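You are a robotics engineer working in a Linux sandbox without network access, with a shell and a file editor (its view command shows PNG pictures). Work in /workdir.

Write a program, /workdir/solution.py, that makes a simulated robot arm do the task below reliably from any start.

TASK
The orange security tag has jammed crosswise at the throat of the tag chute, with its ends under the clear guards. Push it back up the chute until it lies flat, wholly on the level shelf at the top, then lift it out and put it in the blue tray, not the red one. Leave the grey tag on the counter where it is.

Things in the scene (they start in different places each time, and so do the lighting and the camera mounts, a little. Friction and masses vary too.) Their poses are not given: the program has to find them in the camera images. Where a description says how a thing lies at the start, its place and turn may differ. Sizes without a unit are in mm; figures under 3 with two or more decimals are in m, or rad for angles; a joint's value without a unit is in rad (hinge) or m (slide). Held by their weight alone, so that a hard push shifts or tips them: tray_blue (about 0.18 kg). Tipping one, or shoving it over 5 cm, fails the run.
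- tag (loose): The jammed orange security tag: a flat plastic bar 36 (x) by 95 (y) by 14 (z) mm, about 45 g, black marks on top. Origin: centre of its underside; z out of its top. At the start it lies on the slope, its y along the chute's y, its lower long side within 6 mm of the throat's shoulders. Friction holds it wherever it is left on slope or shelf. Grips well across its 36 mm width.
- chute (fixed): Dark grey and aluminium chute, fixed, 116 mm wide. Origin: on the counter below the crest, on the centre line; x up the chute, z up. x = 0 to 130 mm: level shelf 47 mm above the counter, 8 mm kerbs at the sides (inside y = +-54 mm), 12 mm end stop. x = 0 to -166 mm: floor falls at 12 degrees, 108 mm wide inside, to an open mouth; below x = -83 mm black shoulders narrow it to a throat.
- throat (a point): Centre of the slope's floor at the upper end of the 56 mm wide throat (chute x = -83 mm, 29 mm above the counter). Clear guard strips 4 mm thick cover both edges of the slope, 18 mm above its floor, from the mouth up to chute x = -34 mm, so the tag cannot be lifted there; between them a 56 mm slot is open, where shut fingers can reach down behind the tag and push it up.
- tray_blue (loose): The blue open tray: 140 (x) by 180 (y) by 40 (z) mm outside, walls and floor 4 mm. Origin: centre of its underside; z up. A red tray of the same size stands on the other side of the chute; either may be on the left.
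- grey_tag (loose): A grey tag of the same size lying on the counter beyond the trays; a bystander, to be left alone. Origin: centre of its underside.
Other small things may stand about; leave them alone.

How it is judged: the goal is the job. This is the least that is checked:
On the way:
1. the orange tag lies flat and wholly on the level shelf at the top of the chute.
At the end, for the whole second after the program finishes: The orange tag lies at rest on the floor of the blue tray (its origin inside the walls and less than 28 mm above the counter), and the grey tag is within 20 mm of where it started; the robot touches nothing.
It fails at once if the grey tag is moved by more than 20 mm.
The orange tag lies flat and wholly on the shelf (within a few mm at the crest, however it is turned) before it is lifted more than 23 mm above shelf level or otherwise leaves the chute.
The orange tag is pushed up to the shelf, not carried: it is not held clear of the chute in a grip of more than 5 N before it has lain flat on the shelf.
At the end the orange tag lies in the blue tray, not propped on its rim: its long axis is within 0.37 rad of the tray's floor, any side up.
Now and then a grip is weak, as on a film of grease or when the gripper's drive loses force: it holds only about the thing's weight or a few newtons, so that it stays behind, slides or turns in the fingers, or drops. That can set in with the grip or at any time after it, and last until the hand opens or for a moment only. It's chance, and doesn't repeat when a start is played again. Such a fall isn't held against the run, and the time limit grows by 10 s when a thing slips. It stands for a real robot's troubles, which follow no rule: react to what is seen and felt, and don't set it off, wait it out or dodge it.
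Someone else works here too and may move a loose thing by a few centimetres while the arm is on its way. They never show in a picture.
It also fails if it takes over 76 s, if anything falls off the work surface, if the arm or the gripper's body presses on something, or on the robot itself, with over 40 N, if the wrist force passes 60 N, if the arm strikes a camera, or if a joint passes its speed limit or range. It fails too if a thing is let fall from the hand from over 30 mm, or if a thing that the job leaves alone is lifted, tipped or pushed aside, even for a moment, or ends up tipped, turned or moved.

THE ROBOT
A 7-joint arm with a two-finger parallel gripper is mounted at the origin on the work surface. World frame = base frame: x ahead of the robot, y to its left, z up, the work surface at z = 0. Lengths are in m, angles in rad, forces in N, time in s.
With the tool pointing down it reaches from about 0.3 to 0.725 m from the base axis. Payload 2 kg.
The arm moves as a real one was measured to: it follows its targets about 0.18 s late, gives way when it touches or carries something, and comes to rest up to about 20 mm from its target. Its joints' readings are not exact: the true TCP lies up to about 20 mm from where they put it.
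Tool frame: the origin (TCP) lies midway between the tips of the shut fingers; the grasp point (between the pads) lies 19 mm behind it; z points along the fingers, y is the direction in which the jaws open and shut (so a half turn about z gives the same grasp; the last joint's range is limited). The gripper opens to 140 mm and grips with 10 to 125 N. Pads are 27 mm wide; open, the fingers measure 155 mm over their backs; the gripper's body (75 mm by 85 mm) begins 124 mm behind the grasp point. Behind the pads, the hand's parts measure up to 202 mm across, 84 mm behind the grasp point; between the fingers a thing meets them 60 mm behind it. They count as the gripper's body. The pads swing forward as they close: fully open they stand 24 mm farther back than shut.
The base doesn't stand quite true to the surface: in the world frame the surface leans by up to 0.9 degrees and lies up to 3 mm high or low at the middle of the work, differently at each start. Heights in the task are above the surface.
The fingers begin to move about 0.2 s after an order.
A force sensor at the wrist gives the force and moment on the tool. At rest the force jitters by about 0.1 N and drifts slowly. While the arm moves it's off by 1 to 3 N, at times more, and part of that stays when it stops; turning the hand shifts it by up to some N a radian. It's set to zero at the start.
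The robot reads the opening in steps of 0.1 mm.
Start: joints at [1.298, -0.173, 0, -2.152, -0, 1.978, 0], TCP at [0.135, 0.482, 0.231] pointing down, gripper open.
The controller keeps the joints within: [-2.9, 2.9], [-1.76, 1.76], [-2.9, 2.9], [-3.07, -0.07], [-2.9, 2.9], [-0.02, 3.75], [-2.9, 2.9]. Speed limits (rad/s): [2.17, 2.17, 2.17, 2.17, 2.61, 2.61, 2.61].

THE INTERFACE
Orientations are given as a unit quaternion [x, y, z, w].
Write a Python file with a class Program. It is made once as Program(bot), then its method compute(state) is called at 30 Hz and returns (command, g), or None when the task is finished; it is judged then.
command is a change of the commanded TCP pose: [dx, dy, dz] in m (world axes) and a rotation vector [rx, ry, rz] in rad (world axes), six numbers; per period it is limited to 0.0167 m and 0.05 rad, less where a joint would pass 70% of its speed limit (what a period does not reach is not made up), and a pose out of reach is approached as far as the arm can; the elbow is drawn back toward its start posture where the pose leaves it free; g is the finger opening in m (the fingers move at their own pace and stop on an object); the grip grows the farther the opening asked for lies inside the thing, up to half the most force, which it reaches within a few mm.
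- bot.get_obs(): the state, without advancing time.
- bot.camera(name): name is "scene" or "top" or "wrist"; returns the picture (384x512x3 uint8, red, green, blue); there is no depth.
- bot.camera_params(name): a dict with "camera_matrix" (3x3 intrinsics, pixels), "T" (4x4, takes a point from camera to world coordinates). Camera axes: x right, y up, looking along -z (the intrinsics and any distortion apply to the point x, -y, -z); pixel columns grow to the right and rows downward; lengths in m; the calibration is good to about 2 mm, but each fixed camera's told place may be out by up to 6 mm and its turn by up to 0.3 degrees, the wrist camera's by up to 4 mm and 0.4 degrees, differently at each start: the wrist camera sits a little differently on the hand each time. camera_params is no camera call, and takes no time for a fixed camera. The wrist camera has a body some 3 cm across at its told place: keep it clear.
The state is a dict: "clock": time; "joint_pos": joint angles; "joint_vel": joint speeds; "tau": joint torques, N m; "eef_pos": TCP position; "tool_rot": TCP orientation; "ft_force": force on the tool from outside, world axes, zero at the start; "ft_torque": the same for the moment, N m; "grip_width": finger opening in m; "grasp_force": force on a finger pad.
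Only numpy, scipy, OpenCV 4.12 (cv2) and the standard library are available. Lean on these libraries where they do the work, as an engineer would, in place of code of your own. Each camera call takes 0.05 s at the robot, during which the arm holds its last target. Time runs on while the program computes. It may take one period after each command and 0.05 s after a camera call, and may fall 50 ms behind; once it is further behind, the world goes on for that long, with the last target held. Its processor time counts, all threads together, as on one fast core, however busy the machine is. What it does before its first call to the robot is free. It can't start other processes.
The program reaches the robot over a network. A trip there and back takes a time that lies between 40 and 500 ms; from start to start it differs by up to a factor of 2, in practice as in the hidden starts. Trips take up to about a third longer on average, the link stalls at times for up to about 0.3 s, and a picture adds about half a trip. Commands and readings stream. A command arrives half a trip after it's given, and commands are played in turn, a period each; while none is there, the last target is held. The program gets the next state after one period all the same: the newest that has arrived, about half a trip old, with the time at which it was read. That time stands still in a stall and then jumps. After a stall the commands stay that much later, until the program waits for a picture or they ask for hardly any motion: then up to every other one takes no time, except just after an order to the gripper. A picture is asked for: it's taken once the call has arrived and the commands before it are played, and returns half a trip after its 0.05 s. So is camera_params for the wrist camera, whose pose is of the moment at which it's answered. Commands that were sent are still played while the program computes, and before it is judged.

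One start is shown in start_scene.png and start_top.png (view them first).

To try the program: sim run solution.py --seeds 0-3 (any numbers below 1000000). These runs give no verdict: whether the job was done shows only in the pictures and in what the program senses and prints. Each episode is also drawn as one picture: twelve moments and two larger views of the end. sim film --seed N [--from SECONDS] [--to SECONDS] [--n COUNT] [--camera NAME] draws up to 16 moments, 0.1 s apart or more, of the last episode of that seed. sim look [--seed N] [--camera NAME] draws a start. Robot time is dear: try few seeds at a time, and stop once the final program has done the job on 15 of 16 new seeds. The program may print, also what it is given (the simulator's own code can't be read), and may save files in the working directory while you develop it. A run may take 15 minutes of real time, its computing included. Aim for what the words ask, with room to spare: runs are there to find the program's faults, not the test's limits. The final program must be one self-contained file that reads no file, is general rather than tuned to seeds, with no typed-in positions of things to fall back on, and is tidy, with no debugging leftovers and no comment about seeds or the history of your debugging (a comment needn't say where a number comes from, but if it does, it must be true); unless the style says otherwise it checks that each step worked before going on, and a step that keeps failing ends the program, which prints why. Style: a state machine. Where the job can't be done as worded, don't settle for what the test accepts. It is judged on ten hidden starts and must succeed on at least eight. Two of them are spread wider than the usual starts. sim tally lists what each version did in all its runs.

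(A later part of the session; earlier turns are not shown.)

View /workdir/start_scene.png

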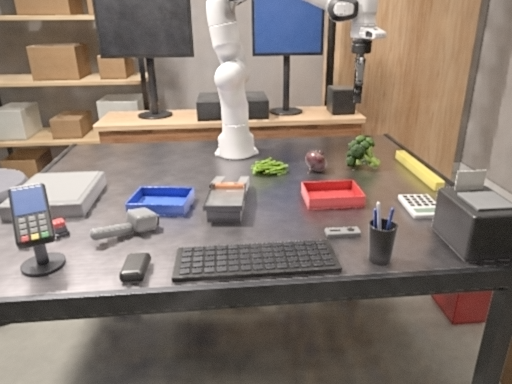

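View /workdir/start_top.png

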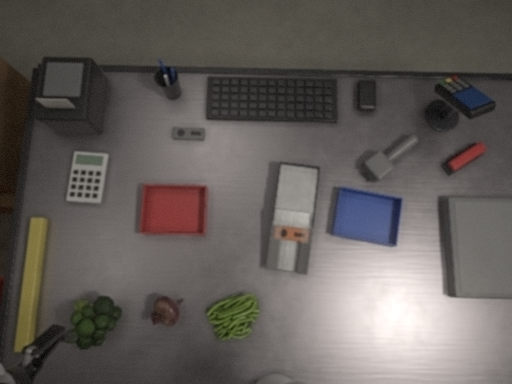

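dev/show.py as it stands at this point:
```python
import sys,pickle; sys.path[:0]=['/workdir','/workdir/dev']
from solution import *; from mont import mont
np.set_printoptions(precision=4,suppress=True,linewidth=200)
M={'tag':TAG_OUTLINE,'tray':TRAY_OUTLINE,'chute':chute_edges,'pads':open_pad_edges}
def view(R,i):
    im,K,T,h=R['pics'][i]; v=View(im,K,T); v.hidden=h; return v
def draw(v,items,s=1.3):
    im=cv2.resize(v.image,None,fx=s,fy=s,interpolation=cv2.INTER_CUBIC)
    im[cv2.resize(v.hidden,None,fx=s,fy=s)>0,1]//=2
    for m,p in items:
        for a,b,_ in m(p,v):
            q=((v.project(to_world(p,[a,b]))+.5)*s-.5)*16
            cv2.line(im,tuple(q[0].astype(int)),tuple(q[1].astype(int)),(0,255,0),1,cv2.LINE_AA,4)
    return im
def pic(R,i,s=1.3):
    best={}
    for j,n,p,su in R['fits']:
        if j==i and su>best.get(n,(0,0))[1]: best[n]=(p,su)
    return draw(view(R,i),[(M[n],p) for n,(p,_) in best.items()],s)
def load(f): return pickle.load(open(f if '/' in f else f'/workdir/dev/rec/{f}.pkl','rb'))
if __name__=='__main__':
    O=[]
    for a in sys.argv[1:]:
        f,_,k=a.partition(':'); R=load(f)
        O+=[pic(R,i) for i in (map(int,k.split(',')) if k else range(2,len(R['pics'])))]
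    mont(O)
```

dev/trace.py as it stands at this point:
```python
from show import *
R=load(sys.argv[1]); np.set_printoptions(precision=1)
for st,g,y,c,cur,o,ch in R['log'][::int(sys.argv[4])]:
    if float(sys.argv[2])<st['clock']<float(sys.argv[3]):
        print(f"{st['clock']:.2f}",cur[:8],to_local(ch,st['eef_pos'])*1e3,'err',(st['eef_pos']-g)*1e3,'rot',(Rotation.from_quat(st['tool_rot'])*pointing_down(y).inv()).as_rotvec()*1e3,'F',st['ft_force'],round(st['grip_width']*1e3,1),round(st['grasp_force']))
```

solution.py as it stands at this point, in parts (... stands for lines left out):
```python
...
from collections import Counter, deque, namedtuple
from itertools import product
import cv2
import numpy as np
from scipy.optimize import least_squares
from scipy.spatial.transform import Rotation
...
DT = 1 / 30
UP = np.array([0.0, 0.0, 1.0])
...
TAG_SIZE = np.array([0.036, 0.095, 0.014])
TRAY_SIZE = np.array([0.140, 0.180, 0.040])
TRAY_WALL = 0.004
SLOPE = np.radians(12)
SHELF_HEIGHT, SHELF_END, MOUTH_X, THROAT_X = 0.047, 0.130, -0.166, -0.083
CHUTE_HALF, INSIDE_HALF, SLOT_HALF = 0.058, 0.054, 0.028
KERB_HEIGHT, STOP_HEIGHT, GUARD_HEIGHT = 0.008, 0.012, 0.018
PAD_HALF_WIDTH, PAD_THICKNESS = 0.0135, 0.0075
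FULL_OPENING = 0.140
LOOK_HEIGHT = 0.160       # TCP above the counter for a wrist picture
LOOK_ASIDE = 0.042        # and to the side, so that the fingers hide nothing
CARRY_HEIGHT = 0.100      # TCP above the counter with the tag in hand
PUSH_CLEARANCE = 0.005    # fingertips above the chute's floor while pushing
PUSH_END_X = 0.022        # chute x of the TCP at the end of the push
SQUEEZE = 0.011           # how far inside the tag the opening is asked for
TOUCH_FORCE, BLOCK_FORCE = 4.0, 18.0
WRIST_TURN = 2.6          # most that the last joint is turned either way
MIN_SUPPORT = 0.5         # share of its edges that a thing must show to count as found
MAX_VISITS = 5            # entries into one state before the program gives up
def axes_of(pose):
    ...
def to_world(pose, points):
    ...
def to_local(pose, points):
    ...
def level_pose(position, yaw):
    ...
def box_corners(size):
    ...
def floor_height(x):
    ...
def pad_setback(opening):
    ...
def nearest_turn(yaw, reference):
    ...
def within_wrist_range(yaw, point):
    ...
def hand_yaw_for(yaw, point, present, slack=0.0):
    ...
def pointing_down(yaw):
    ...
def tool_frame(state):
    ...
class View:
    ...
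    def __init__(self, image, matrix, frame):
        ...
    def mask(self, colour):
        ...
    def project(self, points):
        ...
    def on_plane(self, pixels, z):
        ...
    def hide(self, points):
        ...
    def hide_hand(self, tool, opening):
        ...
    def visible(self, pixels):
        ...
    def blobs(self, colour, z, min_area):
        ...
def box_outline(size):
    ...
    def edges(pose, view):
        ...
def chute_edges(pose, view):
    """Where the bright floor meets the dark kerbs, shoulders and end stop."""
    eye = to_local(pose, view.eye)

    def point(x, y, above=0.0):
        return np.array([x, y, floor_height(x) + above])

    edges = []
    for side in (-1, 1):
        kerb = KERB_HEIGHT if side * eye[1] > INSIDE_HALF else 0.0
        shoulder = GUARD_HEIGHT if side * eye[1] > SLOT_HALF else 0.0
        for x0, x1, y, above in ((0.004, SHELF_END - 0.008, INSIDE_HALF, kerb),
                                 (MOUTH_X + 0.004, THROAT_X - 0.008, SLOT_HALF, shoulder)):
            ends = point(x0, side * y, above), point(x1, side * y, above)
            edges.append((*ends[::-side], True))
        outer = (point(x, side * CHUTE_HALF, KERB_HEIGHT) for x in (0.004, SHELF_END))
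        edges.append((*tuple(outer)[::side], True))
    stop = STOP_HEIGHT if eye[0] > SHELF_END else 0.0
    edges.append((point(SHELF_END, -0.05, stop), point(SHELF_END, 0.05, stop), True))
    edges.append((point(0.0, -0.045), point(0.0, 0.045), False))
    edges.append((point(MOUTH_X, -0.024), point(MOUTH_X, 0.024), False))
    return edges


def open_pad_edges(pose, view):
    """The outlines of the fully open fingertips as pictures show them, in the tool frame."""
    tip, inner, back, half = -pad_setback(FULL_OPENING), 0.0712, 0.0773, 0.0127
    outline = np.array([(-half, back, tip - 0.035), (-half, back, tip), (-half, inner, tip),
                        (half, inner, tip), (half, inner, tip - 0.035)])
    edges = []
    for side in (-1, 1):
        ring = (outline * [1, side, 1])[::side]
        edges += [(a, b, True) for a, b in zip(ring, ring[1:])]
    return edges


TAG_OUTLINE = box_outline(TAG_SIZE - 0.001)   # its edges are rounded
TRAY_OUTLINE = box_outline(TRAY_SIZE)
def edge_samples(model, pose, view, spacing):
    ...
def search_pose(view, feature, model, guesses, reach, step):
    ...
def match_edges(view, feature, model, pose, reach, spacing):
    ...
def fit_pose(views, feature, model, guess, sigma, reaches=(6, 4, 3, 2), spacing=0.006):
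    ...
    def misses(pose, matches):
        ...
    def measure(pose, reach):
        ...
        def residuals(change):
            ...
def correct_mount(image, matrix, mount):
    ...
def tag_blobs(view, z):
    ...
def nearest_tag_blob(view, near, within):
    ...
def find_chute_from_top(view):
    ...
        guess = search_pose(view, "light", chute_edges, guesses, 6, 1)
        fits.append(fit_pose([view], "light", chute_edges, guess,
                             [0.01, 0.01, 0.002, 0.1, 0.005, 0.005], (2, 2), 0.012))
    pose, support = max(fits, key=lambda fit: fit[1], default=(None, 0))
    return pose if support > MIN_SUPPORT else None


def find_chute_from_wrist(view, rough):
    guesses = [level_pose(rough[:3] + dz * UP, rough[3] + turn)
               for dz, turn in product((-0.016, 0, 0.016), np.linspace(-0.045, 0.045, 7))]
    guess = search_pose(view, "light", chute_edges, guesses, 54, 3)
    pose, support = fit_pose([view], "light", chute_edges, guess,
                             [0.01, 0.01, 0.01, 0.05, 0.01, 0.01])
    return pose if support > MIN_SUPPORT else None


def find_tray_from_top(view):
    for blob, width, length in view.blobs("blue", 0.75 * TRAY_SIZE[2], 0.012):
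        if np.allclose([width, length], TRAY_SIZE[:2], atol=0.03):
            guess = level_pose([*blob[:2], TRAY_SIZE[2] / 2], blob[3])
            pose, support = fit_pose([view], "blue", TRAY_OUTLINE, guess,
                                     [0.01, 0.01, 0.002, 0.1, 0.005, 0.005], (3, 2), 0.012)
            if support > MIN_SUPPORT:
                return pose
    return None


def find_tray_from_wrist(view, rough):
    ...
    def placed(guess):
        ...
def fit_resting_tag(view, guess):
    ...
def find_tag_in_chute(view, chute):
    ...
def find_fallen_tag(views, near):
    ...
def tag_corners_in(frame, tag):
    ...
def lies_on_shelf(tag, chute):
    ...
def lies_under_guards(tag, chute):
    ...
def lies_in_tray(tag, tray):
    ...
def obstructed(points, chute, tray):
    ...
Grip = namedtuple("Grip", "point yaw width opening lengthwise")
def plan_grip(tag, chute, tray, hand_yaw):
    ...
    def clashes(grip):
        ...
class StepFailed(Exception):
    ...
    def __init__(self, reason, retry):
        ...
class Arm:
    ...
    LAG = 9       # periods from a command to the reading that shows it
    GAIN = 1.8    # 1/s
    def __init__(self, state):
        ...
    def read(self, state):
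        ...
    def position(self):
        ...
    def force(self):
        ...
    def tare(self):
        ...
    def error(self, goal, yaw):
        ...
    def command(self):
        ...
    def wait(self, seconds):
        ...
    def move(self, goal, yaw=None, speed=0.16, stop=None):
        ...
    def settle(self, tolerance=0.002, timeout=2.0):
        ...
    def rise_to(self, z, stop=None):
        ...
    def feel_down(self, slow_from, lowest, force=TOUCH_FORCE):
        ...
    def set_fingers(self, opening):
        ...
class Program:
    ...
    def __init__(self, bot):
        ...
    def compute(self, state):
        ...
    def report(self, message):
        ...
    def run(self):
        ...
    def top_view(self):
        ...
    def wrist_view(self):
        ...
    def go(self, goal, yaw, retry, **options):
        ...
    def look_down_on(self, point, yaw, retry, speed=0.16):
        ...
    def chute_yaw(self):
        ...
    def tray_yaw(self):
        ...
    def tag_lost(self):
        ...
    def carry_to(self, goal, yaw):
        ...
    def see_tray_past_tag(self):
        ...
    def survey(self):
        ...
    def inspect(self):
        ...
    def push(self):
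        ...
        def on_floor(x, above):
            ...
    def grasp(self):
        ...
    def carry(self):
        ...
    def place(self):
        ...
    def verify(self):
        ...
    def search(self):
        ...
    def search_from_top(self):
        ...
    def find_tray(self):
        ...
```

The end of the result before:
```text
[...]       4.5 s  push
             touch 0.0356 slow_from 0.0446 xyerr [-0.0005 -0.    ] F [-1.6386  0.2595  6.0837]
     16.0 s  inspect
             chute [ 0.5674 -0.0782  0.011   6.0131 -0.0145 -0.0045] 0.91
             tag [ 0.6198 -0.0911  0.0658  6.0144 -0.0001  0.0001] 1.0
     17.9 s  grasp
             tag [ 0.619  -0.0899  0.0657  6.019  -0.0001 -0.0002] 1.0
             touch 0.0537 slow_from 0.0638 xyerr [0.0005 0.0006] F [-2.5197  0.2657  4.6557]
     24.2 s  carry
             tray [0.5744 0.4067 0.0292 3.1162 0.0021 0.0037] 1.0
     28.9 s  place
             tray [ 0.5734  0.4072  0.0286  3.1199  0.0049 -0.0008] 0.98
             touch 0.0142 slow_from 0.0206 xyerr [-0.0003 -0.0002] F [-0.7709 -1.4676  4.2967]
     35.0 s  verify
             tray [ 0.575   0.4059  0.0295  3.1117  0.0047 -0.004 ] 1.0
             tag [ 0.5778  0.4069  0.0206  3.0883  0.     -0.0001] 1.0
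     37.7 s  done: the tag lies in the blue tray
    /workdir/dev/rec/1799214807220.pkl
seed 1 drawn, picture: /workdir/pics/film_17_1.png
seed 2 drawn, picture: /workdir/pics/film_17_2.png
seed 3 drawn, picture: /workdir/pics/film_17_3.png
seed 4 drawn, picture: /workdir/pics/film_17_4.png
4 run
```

```bash
cd /workdir; python3 dev/show.py 1799214806032:2,3,4,5,7,8 1799214805813:2,3,4; python3 dev/trace.py 1799214806032 6 28 9
```

View /workdir/m.png

View /workdir/pics/film_17_3.png

```text
6.01 push [-90.7   6.6  70.1] err [18.   5.9  2.7] rot [ 8.9 20.7 -6.7] F [-1.3 -0.4 -1.4] 0.0 0
6.31 push [-101.6    4.2   63.5] err [ 7.3  3.2 -3.9] rot [10.6 18.  -4.8] F [-0.1  0.  -0.3] 0.0 0
6.61 push [-104.6    4.    67.2] err [ 4.2  2.9 -0.2] rot [7.9 6.8 5.5] F [0.3 0.2 0.2] 0.0 0
6.91 push [-108.4    2.3   68.6] err [0.4 1.1 1.1] rot [5.5 0.5 9.4] F [-0.1 -0.1 -0.3] 0.0 0
7.21 push [-109.9    1.6   68.2] err [-1.   0.3  1.9] rot [ 3.9 -1.2 10.5] F [-0.  -0.2 -0.4] 0.0 0
7.51 push [-110.     1.4   67.6] err [-1.1  0.1  7.9] rot [ 3.  -2.6 10.6] F [ 0.  -0.3 -0.6] 0.0 0
7.80 push [-110.8    1.2   65.6] err [-1.9 -0.1 14.3] rot [ 2.5 -5.5 10.5] F [-0.2 -0.6 -0.2] 0.0 0
8.11 push [-112.     0.9   60.3] err [-3.1 -0.5 17.4] rot [ 1.  -7.9  9.8] F [-0.1 -0.4  0.3] 0.0 0
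8.41 push [-111.7    0.5   51.4] err [-2.7 -1.  16.9] rot [-2.5 -4.7  5.7] F [-0.  -0.7 -0.2] 0.0 0
8.71 push [-111.5    0.1   42.4] err [-2.5 -1.4 12.5] rot [-5.4 -1.5  2.9] F [ 0.   0.1 -0.5] 0.0 0
9.00 push [-111.5   -0.2   36. ] err [-2.4 -1.8  9.8] rot [-7.1  0.8  2.3] F [ 0.3 -0.3 -0.5] 0.0 0
9.31 push [-110.9   -0.4   32.7] err [-1.7 -2.  10. ] rot [-7.7  0.1  2.3] F [-0.5 -0.3 -0.1] 0.0 0
9.61 push [-110.1   -0.4   30.1] err [-1.  -1.9 -1.3] rot [-7.1 -0.9  0.7] F [-3.5 -0.6  4.7] -0.0 2
9.91 push [-109.9   -0.4   30.2] err [-1.  -1.7 -4.9] rot [-4.9 -1.2 -3.2] F [-3.9 -0.8  2.8] -0.0 2
10.21 push [-103.     1.4   34.4] err [ 5.2  0.3 -0.8] rot [ -1.5 -12.2  -4.9] F [ 0.1 -0.2 -0.2] -0.0 0
10.51 push [-101.4    2.2   35.4] err [ 1.4  1.  -1. ] rot [ -0.  -14.8  -5.6] F [-0.5 -0.2 -0.5] -0.0 0
10.81 push [-99.1   1.9  37. ] err [-5.2  0.5 -1.3] rot [  0.2 -17.6  -6.4] F [-0.3  0.  -0.7] -0.0 0
11.10 push [-95.4   1.6  42.1] err [-10.5   0.1   1.9] rot [  0.3 -13.8  -6.9] F [-0.  -0.1 -0.5] -0.0 0
11.41 push [-88.8   1.4  44.7] err [-12.9  -0.2   2.5] rot [-0.5 -5.3 -6.8] F [-0.7  0.1 -0.1] -0.0 0
11.70 push [-79.1   1.1  44.3] err [-12.2  -0.5   0.2] rot [-1.9  0.5 -6.3] F [-0.8 -0.1  0.1] -0.0 0
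12.01 push [-67.6   1.   43.7] err [-9.7 -0.6 -2.3] rot [-2.9  2.7 -6. ] F [-0.5 -0.1 -0.5] -0.0 0
12.31 push [-57.2   1.   44.7] err [-8.3 -0.5 -3.2] rot [-2.8  2.4 -6.3] F [-0.9 -0.1  0.3] -0.0 0
12.61 push [-48.    1.1  46.8] err [-8.  -0.4 -3. ] rot [-1.8  1.  -4. ] F [-0.4 -0.1 -0.5] -0.0 0
12.91 push [-39.2   1.1  48.9] err [-8.3 -0.4 -2.9] rot [-0.9  0.  -1.2] F [ 0.   0.2 -0.8] -0.0 0
13.21 push [-30.7   1.1  51.1] err [-8.8 -0.4 -2.5] rot [-0.5 -0.1  0.2] F [-0.8  0.1 -0.3] -0.0 0
13.51 push [-21.6   1.2  54. ] err [-8.7 -0.4 -1.5] rot [-0.4 -1.1  0.5] F [ 0.   0.2 -0.7] -0.0 0
13.81 push [-12.7   1.2  55.5] err [-8.8 -0.4 -1.2] rot [-0.4 -0.8  0.7] F [-0.7 -0.5 -0. ] -0.0 0
14.11 push [-3.8  1.1 56.8] err [-8.9 -0.4  0.1] rot [-0.4 -0.3  0.9] F [-0.8  0.3 -0.5] -0.0 0
14.41 push [ 5.1  1.1 57. ] err [-9.  -0.4  0.3] rot [-0.4  0.   1. ] F [-0.1 -0.4 -0.2] -0.0 0
14.71 push [14.1  1.1 57. ] err [-9.  -0.4  0.3] rot [-0.4  0.1  1.2] F [-0.8  0.1 -0.3] -0.0 0
15.01 push [23.   1.1 56.8] err [-1.1 -0.2  0.1] rot [-0.3  0.2  1.3] F [-0.6 -0.6 -0.4] -0.0 0
15.31 push [27.1  1.1 55.5] err [ 4.  -0.  -1.6] rot [-0.   0.6  1.2] F [-0.3 -0.2 -0.2] -0.0 0
15.61 inspect [26.8  1.2 55.4] err [11.9  0.2 -7.3] rot [0.3 1.4 1.1] F [-0.1 -0.1 -0.3] -0.0 0
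15.90 inspect [25.4  1.2 56.9] err [ 10.4   0.2 -25.4] rot [0.5 4.8 1.1] F [-0.1 -0.2 -1. ] -0.0 0
16.21 inspect [22.5  1.3 77.2] err [ 10.2  -4.  -15.8] rot [1.4 4.3 0.9] F [ 0.3 -0.4  0.3] -0.0 0
16.51 inspect [19.6  5.7 93.2] err [ 18.6 -17.2 -33.5] rot [3.8 4.  7.6] F [-0.7 -0.7 -0.7] -0.0 0
16.81 inspect [ 10.3  22.4 126.9] err [ 18.8 -16.1 -29.6] rot [ 9.1  6.9 23.5] F [-0.2 -0.  -1.5] -0.0 0
17.11 inspect [  0.2  39.2 160.5] err [ 9.4 -1.3  0.2] rot [10.   1.6 26.1] F [0.2 0.4 1.1] -0.0 0
17.41 inspect [ -5.5  40.7 162.2] err [3.6 0.1 1.8] rot [ 9.4  5.6 18.3] F [-0.2 -0.3 -0.5] -0.0 0
17.71 inspect [-10.5  41.3 158.3] err [-1.4  0.5 -2.1] rot [ 8.6 14.7  5.2] F [ 0.5  0.1 -0.2] -0.0 0
18.01 inspect [-12.4  42.9 159.7] err [-3.3  2.  -0.7] rot [ 8.4 13.6 -1.5] F [ 0.1 -0.2 -0.4] -0.0 0
18.57 grasp [-11.9  44.  161.5] err [-6.9  4.3  3.8] rot [ 8.4 11.6 -3.6] F [ 0.5 -0.5 -0.2] -0.0 0
18.87 grasp [-11.2  43.  160.6] err [-28.9  16.5  27.5] rot [ 8.   9.1 -5.7] F [-0.6  0.3  0.3] 34.9 0
19.17 grasp [  1.9  30.1 138.5] err [-44.4  20.9  37.2] rot [  4.2  -1.5 -26.7] F [-0.1 -0.4 -0.6] 66.0 0
19.47 grasp [ 26.8  12.  103.5] err [-31.7  11.   16.9] rot [  0.7   2.  -33.9] F [ 0.3 -0.4 -1.1] 66.0 0
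19.77 grasp [41.6  4.  86.9] err [-16.4   3.4   0.5] rot [ -0.8   6.4 -32.6] F [ 0.5 -0.7 -0.3] 66.0 0
20.07 grasp [47.4  3.4 89.3] err [-10.7   3.    2.9] rot [ -0.6  -1.5 -18.2] F [-0.1  0.2 -0.4] 66.0 0
20.37 grasp [51.4  0.9 88.9] err [-6.5  0.7  2.7] rot [-0.6 -4.6 -5.9] F [-0.6  0.1 -0.5] 66.0 0
20.67 grasp [56.4 -0.4 86.5] err [-1.5 -0.4  0.2] rot [-0.8 -5.9 -0.4] F [-0.2 -0.5 -0.3] 66.0 0
20.97 grasp [60.1 -0.5 85.2] err [ 2.2 -0.4 -1. ] rot [-0.9 -7.7  1. ] F [ 0.1  0.1 -0.5] 66.0 0
21.27 grasp [61.4 -0.6 85.3] err [ 3.5 -0.4 -0.9] rot [-0.9 -8.9  1. ] F [-0.2 -0.  -0.5] 66.0 0
21.70 grasp [61.5 -0.6 85.4] err [ 5.2 -1.8 -1. ] rot [-0.9 -9.1  1.8] F [-0.1 -0.2 -0.2] 66.0 0
22.00 grasp [61.5 -0.5 85.4] err [ 7.7 -3.9 -1.3] rot [-0.9 -9.1  3.3] F [-0.  -0.2 -0.4] 66.0 0
22.30 grasp [60.6  0.6 85.1] err [ 6.8 -2.8 -1.6] rot [-0.3 -6.5  4.7] F [-0.2 -0.1 -0.2] 66.0 0
22.60 grasp [59.   1.9 84.7] err [ 5.  -1.6 -2. ] rot [ 0.2 -1.7  6.4] F [-0.1 -0.2 -0. ] 66.0 0
22.90 grasp [58.1  2.7 84.5] err [ 4.2 -0.8 -2.2] rot [0.6 0.8 7.5] F [-0.   0.  -0.3] 66.0 0
23.20 grasp [57.8  3.  84.7] err [ 3.9 -0.5 -2.1] rot [0.8 1.5 7.9] F [ 0.3  0.  -0.4] 66.0 0
23.50 grasp [57.   3.1 86. ] err [ 3.  -0.4 -0.7] rot [0.9 1.  8. ] F [ 0.5 -0.2 -0.7] 66.0 0
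23.80 grasp [54.6  3.2 87. ] err [ 0.7 -0.4  0.2] rot [0.9 1.9 8.1] F [ 0.   0.2 -0.4] 66.0 0
24.23 grasp [52.7  3.2 87.2] err [-1.3 -0.5  4.4] rot [0.9 3.4 8.1] F [-0.1  0.1 -0.2] 66.0 0
24.52 grasp [49.9  3.5 84.8] err [-4.1 -0.3 10.4] rot [0.8 8.8 4.9] F [ 0.1 -0.2 -0. ] 66.0 0
24.83 grasp [44.2  4.  80.2] err [-9.8 -0.1 14.1] rot [ 0.5 19.7  1.3] F [ 0.1 -0.  -0.7] 66.0 0
25.13 grasp [44.8  4.1 74.8] err [-9.1 -0.1 17.1] rot [ 0.6 14.7 -0.5] F [-0.   0.3 -0.3] 66.0 0
25.43 grasp [48.6  4.2 65.6] err [-5.3  0.1 14.7] rot [ 0.6  5.9 -0.9] F [-0.1  0.1 -0. ] 66.0 0
25.73 grasp [51.   4.3 58.1] err [-2.8  0.1 10.9] rot [ 0.5  2.  -0.9] F [-0.3 -0.  -0.3] 66.0 0
26.03 grasp [52.1  4.3 54.9] err [-1.7  0.1 11.3] rot [ 0.5  0.1 -0.8] F [-0.1 -0.2 -0.5] 66.0 0
26.33 grasp [52.7  4.3 52.3] err [-1.1  0.2 -1.3] rot [ 0.5 -0.7 -0.9] F [-2.  -0.2  3.5] 66.0 2
26.62 grasp [55.2  4.3 54.3] err [ 1.4  0.3 -3. ] rot [ 0.6 -5.4 -0.8] F [-0.  -0.1 -0.5] 66.0 0
26.93 grasp [59.4  4.3 58.2] err [5.6 0.5 1. ] rot [  0.8 -13.8  -0.6] F [ 0.1 -0.2 -0.3] 32.3 63
27.23 carry [59.8  4.3 58.9] err [ 6.   0.5 -7.9] rot [  0.8 -15.   -0.6] F [ 0.1 -0.1 -1.1] 32.3 63
27.53 carry [58.4  4.3 63.1] err [  4.6   0.5 -32. ] rot [  0.8 -11.2  -0.6] F [-0.3 -0.2 -2.8] 32.3 63
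27.83 carry [59.   4.1 92.1] err [ 6.6  6.4 -7.5] rot [  1.3 -12.7  -0.1] F [ 0.2 -0.2 -0.3] 32.3 63
```

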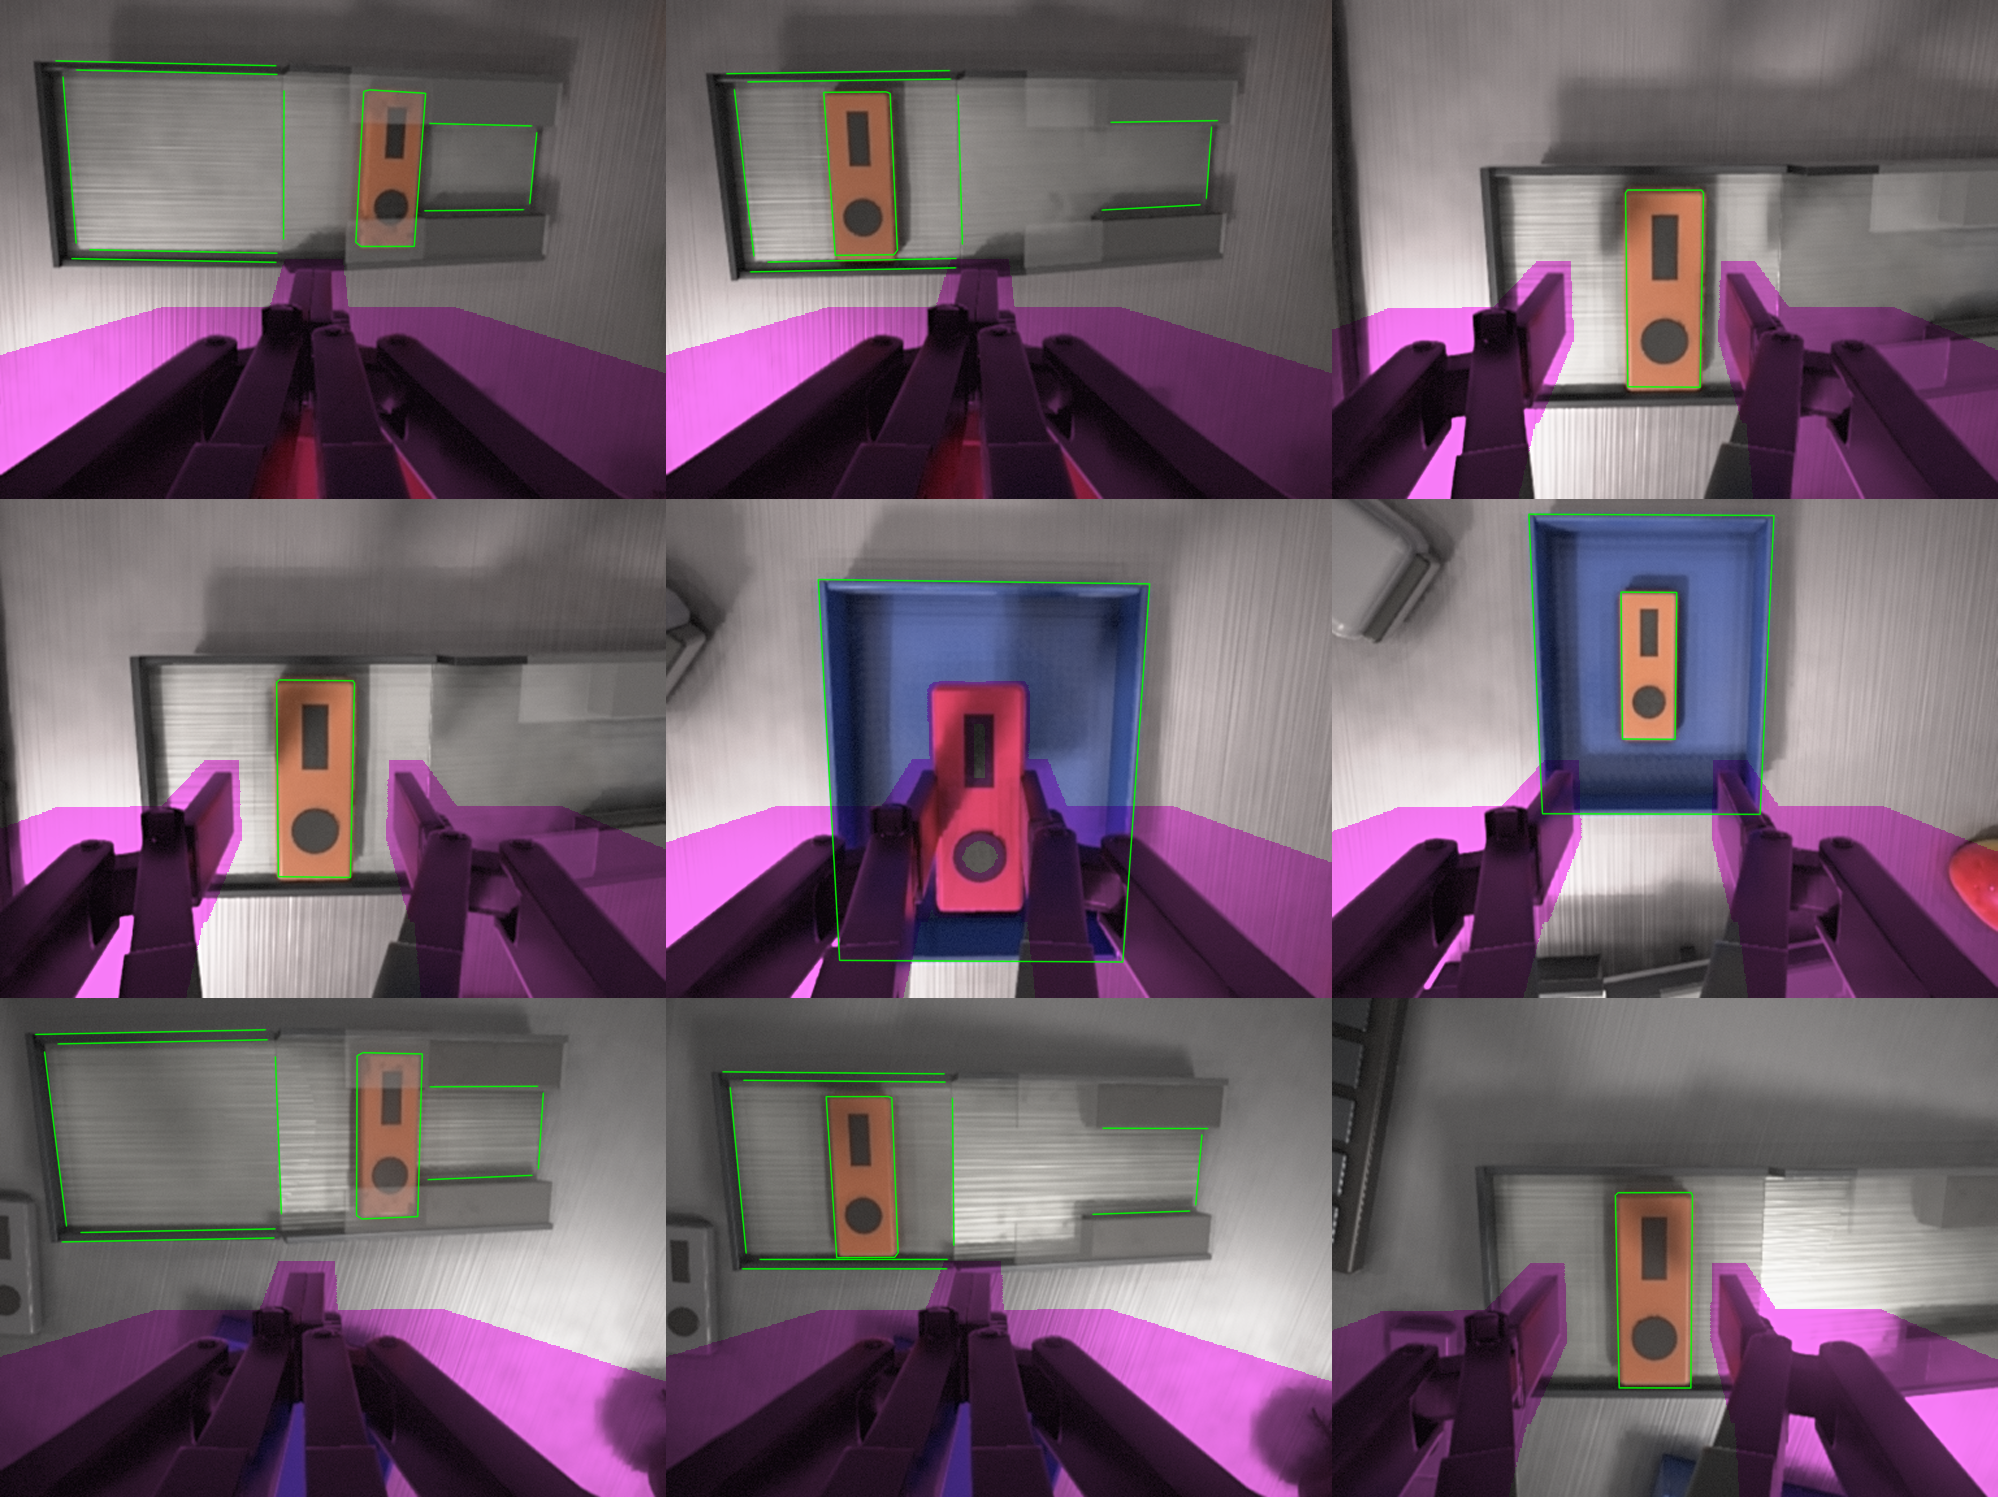

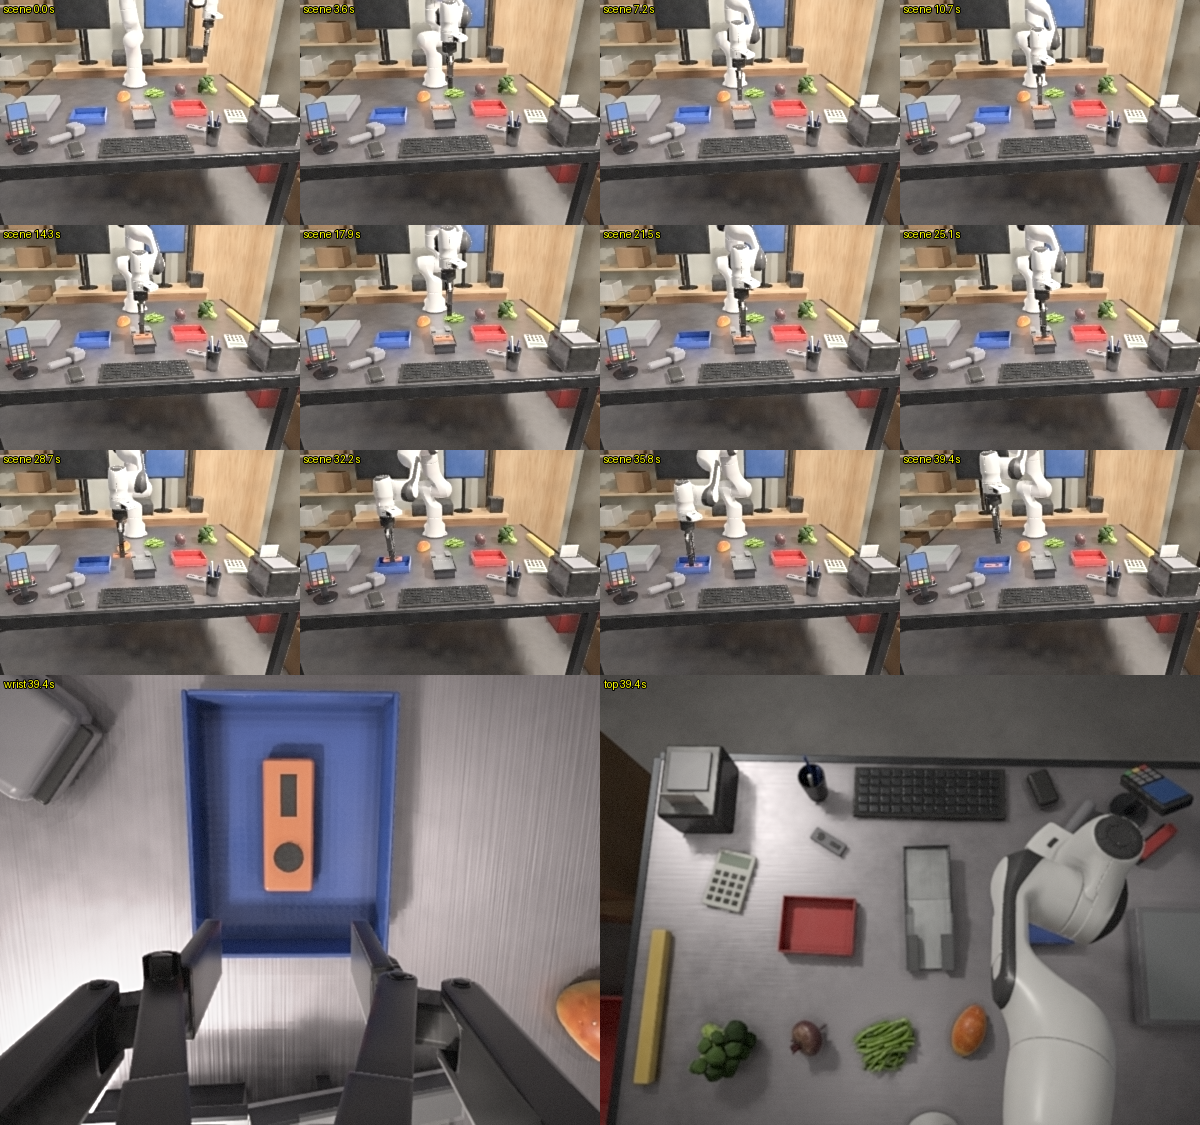

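```bash
cd /workdir; python3 - <<'E'
s=open('solution.py').read()
def rep(a,b,n=1):
    global s
    assert s.count(a)==n,(a,s.count(a)); s=s.replace(a,b)
rep('''    """Where the bright floor meets the dark kerbs, shoulders and end stop."""''','''    """The edges of the dark kerbs, shoulders and end stop, the crest and the mouth."""''')
rep('''        edges.append((*tuple(outer)[::side], True))
''','''        edges.append((*tuple(outer)[::side], True))
        lip = (slope_point(MOUTH_X, side * y, GUARD_HEIGHT) for y in (SLOT_HALF, INSIDE_HALF))
        edges.append((*lip, False))
''')
rep('''    edges = []
    for side in (-1, 1):
        kerb =''','''    def slope_point(x, y, above):
        return point(x, y) + above * np.array([-np.sin(SLOPE), 0, np.cos(SLOPE)])

    edges = []
    for side in (-1, 1):
        kerb =''')
rep('''    edges.append((point(0.0, -0.045)''','''    back = SHELF_END + CHUTE_HALF - INSIDE_HALF
    edges.append((point(back, 0.055, STOP_HEIGHT), point(back, -0.055, STOP_HEIGHT), True))
    edges.append((point(0.0, -0.045)''')
a=s.index("def find_chute_from_wrist"); b=s.index("def find_tray_from_top")
s=s[:a]+'''def find_chute_from_wrist(view, rough):
    """Fit the chute from several heights, since shadows beside its edges mimic other sizes."""
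    guesses = [level_pose(rough[:3] + dz * UP, rough[3] + turn)
               for dz, turn in product((-0.016, 0, 0.016), np.linspace(-0.045, 0.045, 7))]
    found = search_pose(view, "light", chute_edges, guesses, 54, 3)
    fits = []
    for dz in (-0.012, -0.006, 0, 0.006, 0.012):
        guess = search_pose(view, "light", chute_edges, [found + np.r_[dz * UP, 0, 0, 0]], 6, 1)
        fits.append(fit_pose([view], "light", chute_edges, guess,
                             [0.01, 0.01, 0.01, 0.05, 0.005, 0.005], (3, 3, 2)))
    pose, support = max(fits, key=lambda fit: fit[1])
    return pose if support > MIN_SUPPORT else None


'''+s[b:]
open('solution.py','w').write(s)
E
cat > dev/t5.py <<'E'
from show import *
import glob,time,solution
_f=solution.fit_pose; S=[]
def f2(*a):
    r=_f(*a); S.append((round(r[0][2]*1e3,1),round(r[1],2))); return r
solution.fit_pose=f2
O=[]
for f in sorted(glob.glob('/workdir/dev/rec/*.pkl')):
    R=load(f); L=R['log']
    T=[l[0]['eef_pos'] for l in L if l[4]=='push' and l[0]['ft_force'][2]>3]
    G=[l[0]['eef_pos']+[0,0,pad_setback(l[0]['grip_width'])] for l in L if l[4]=='grasp' and l[0]['ft_force'][2]>3]
    if not T or not G: continue
    top=max([x for x in R['fits'] if x[0]==0 and x[1]=='chute'],key=lambda x:x[3])[2]
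    v=view(R,0);S.clear();find_chute_from_top(v);print('top',sorted([s[1] for s in S])[-2:])
    for j in sorted({x[0] for x in R['fits'] if x[1]=='chute' and x[0]>0})[:2]:
        v=view(R,j);S.clear();t=time.time();c=find_chute_from_wrist(v,top);t=time.time()-t
        a=to_local(c,T[0]);b=to_local(c,G[0])
        print(c,'touch err %.1f %.1f'%((a[2]-floor_height(a[0]+.0065))*1e3,(b[2]-.047)*1e3),[(float(a),b) for a,b in S],round(t,2)); O.append(draw(v,[(chute_edges,c)],1.9)[:430])
mont(O[-10:],c=2)
E
python3 dev/t5.py
```

View /workdir/m.png

```text
top [0.27, 0.88]
[0.6094 0.0057 0.0147 5.98   0.0003 0.0022] touch err -6.2 -4.5 [(10.5, 0.79), (11.0, 0.82), (14.7, 0.86), (16.3, 0.84), (31.3, 0.59)] 0.14
[ 0.6105  0.0052  0.011   5.9699 -0.017  -0.0008] touch err -0.5 -1.7 [(9.8, 0.79), (11.0, 0.86), (13.1, 0.78), (13.4, 0.78), (27.6, 0.47)] 0.16
top [0.46, 0.81]
[ 0.5916  0.145   0.009   0.2616 -0.0056 -0.0029] touch err -1.6 -2.7 [(9.0, 0.77), (9.1, 0.77), (9.4, 0.76), (21.5, 0.41), (29.0, 0.37)] 0.21
[ 0.5921  0.1438  0.0086  0.2517 -0.0081 -0.0048] touch err -0.9 -2.4 [(8.6, 0.72), (8.7, 0.72), (8.8, 0.71), (10.7, 0.54), (28.2, 0.37)] 0.19
top [0.39, 0.88]
[ 0.5776  0.0097 -0.0023  0.0311 -0.0008 -0.0023] touch err 3.7 8.6 [(-2.3, 0.7), (-2.1, 0.81), (-2.3, 0.81), (7.3, 0.8), (7.6, 0.79)] 0.21
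[ 0.5778  0.0089 -0.0021  0.0399  0.0028 -0.0029] touch err 3.2 8.6 [(-3.7, 0.55), (-2.1, 0.76), (-2.0, 0.75), (6.9, 0.74), (7.1, 0.73)] 0.21
top [0.44, 0.84]
[ 0.569  -0.077   0.0121  6.022  -0.0013  0.0002] touch err -1.6 -1.5 [(11.6, 0.94), (11.6, 0.94), (11.6, 0.94), (12.1, 0.94), (28.9, 0.49)] 0.17
[ 0.5676 -0.0781  0.0109  6.0138 -0.0078 -0.0028] touch err 0.0 -0.7 [(10.6, 0.91), (10.8, 0.92), (10.9, 0.92), (12.0, 0.89), (29.7, 0.48)] 0.16
top [0.32, 0.82]
[ 0.5795 -0.1324  0.0069  6.0312 -0.0136  0.0006] touch err -2.5 -2.3 [(6.4, 0.86), (6.9, 0.87), (8.6, 0.82), (15.2, 0.52), (25.6, 0.43)] 0.18
[ 0.5798 -0.1332  0.0059  6.0267 -0.0103  0.0004] touch err -1.8 -1.2 [(5.6, 0.82), (5.9, 0.83), (7.8, 0.77), (10.2, 0.73), (24.0, 0.43)] 0.18
```

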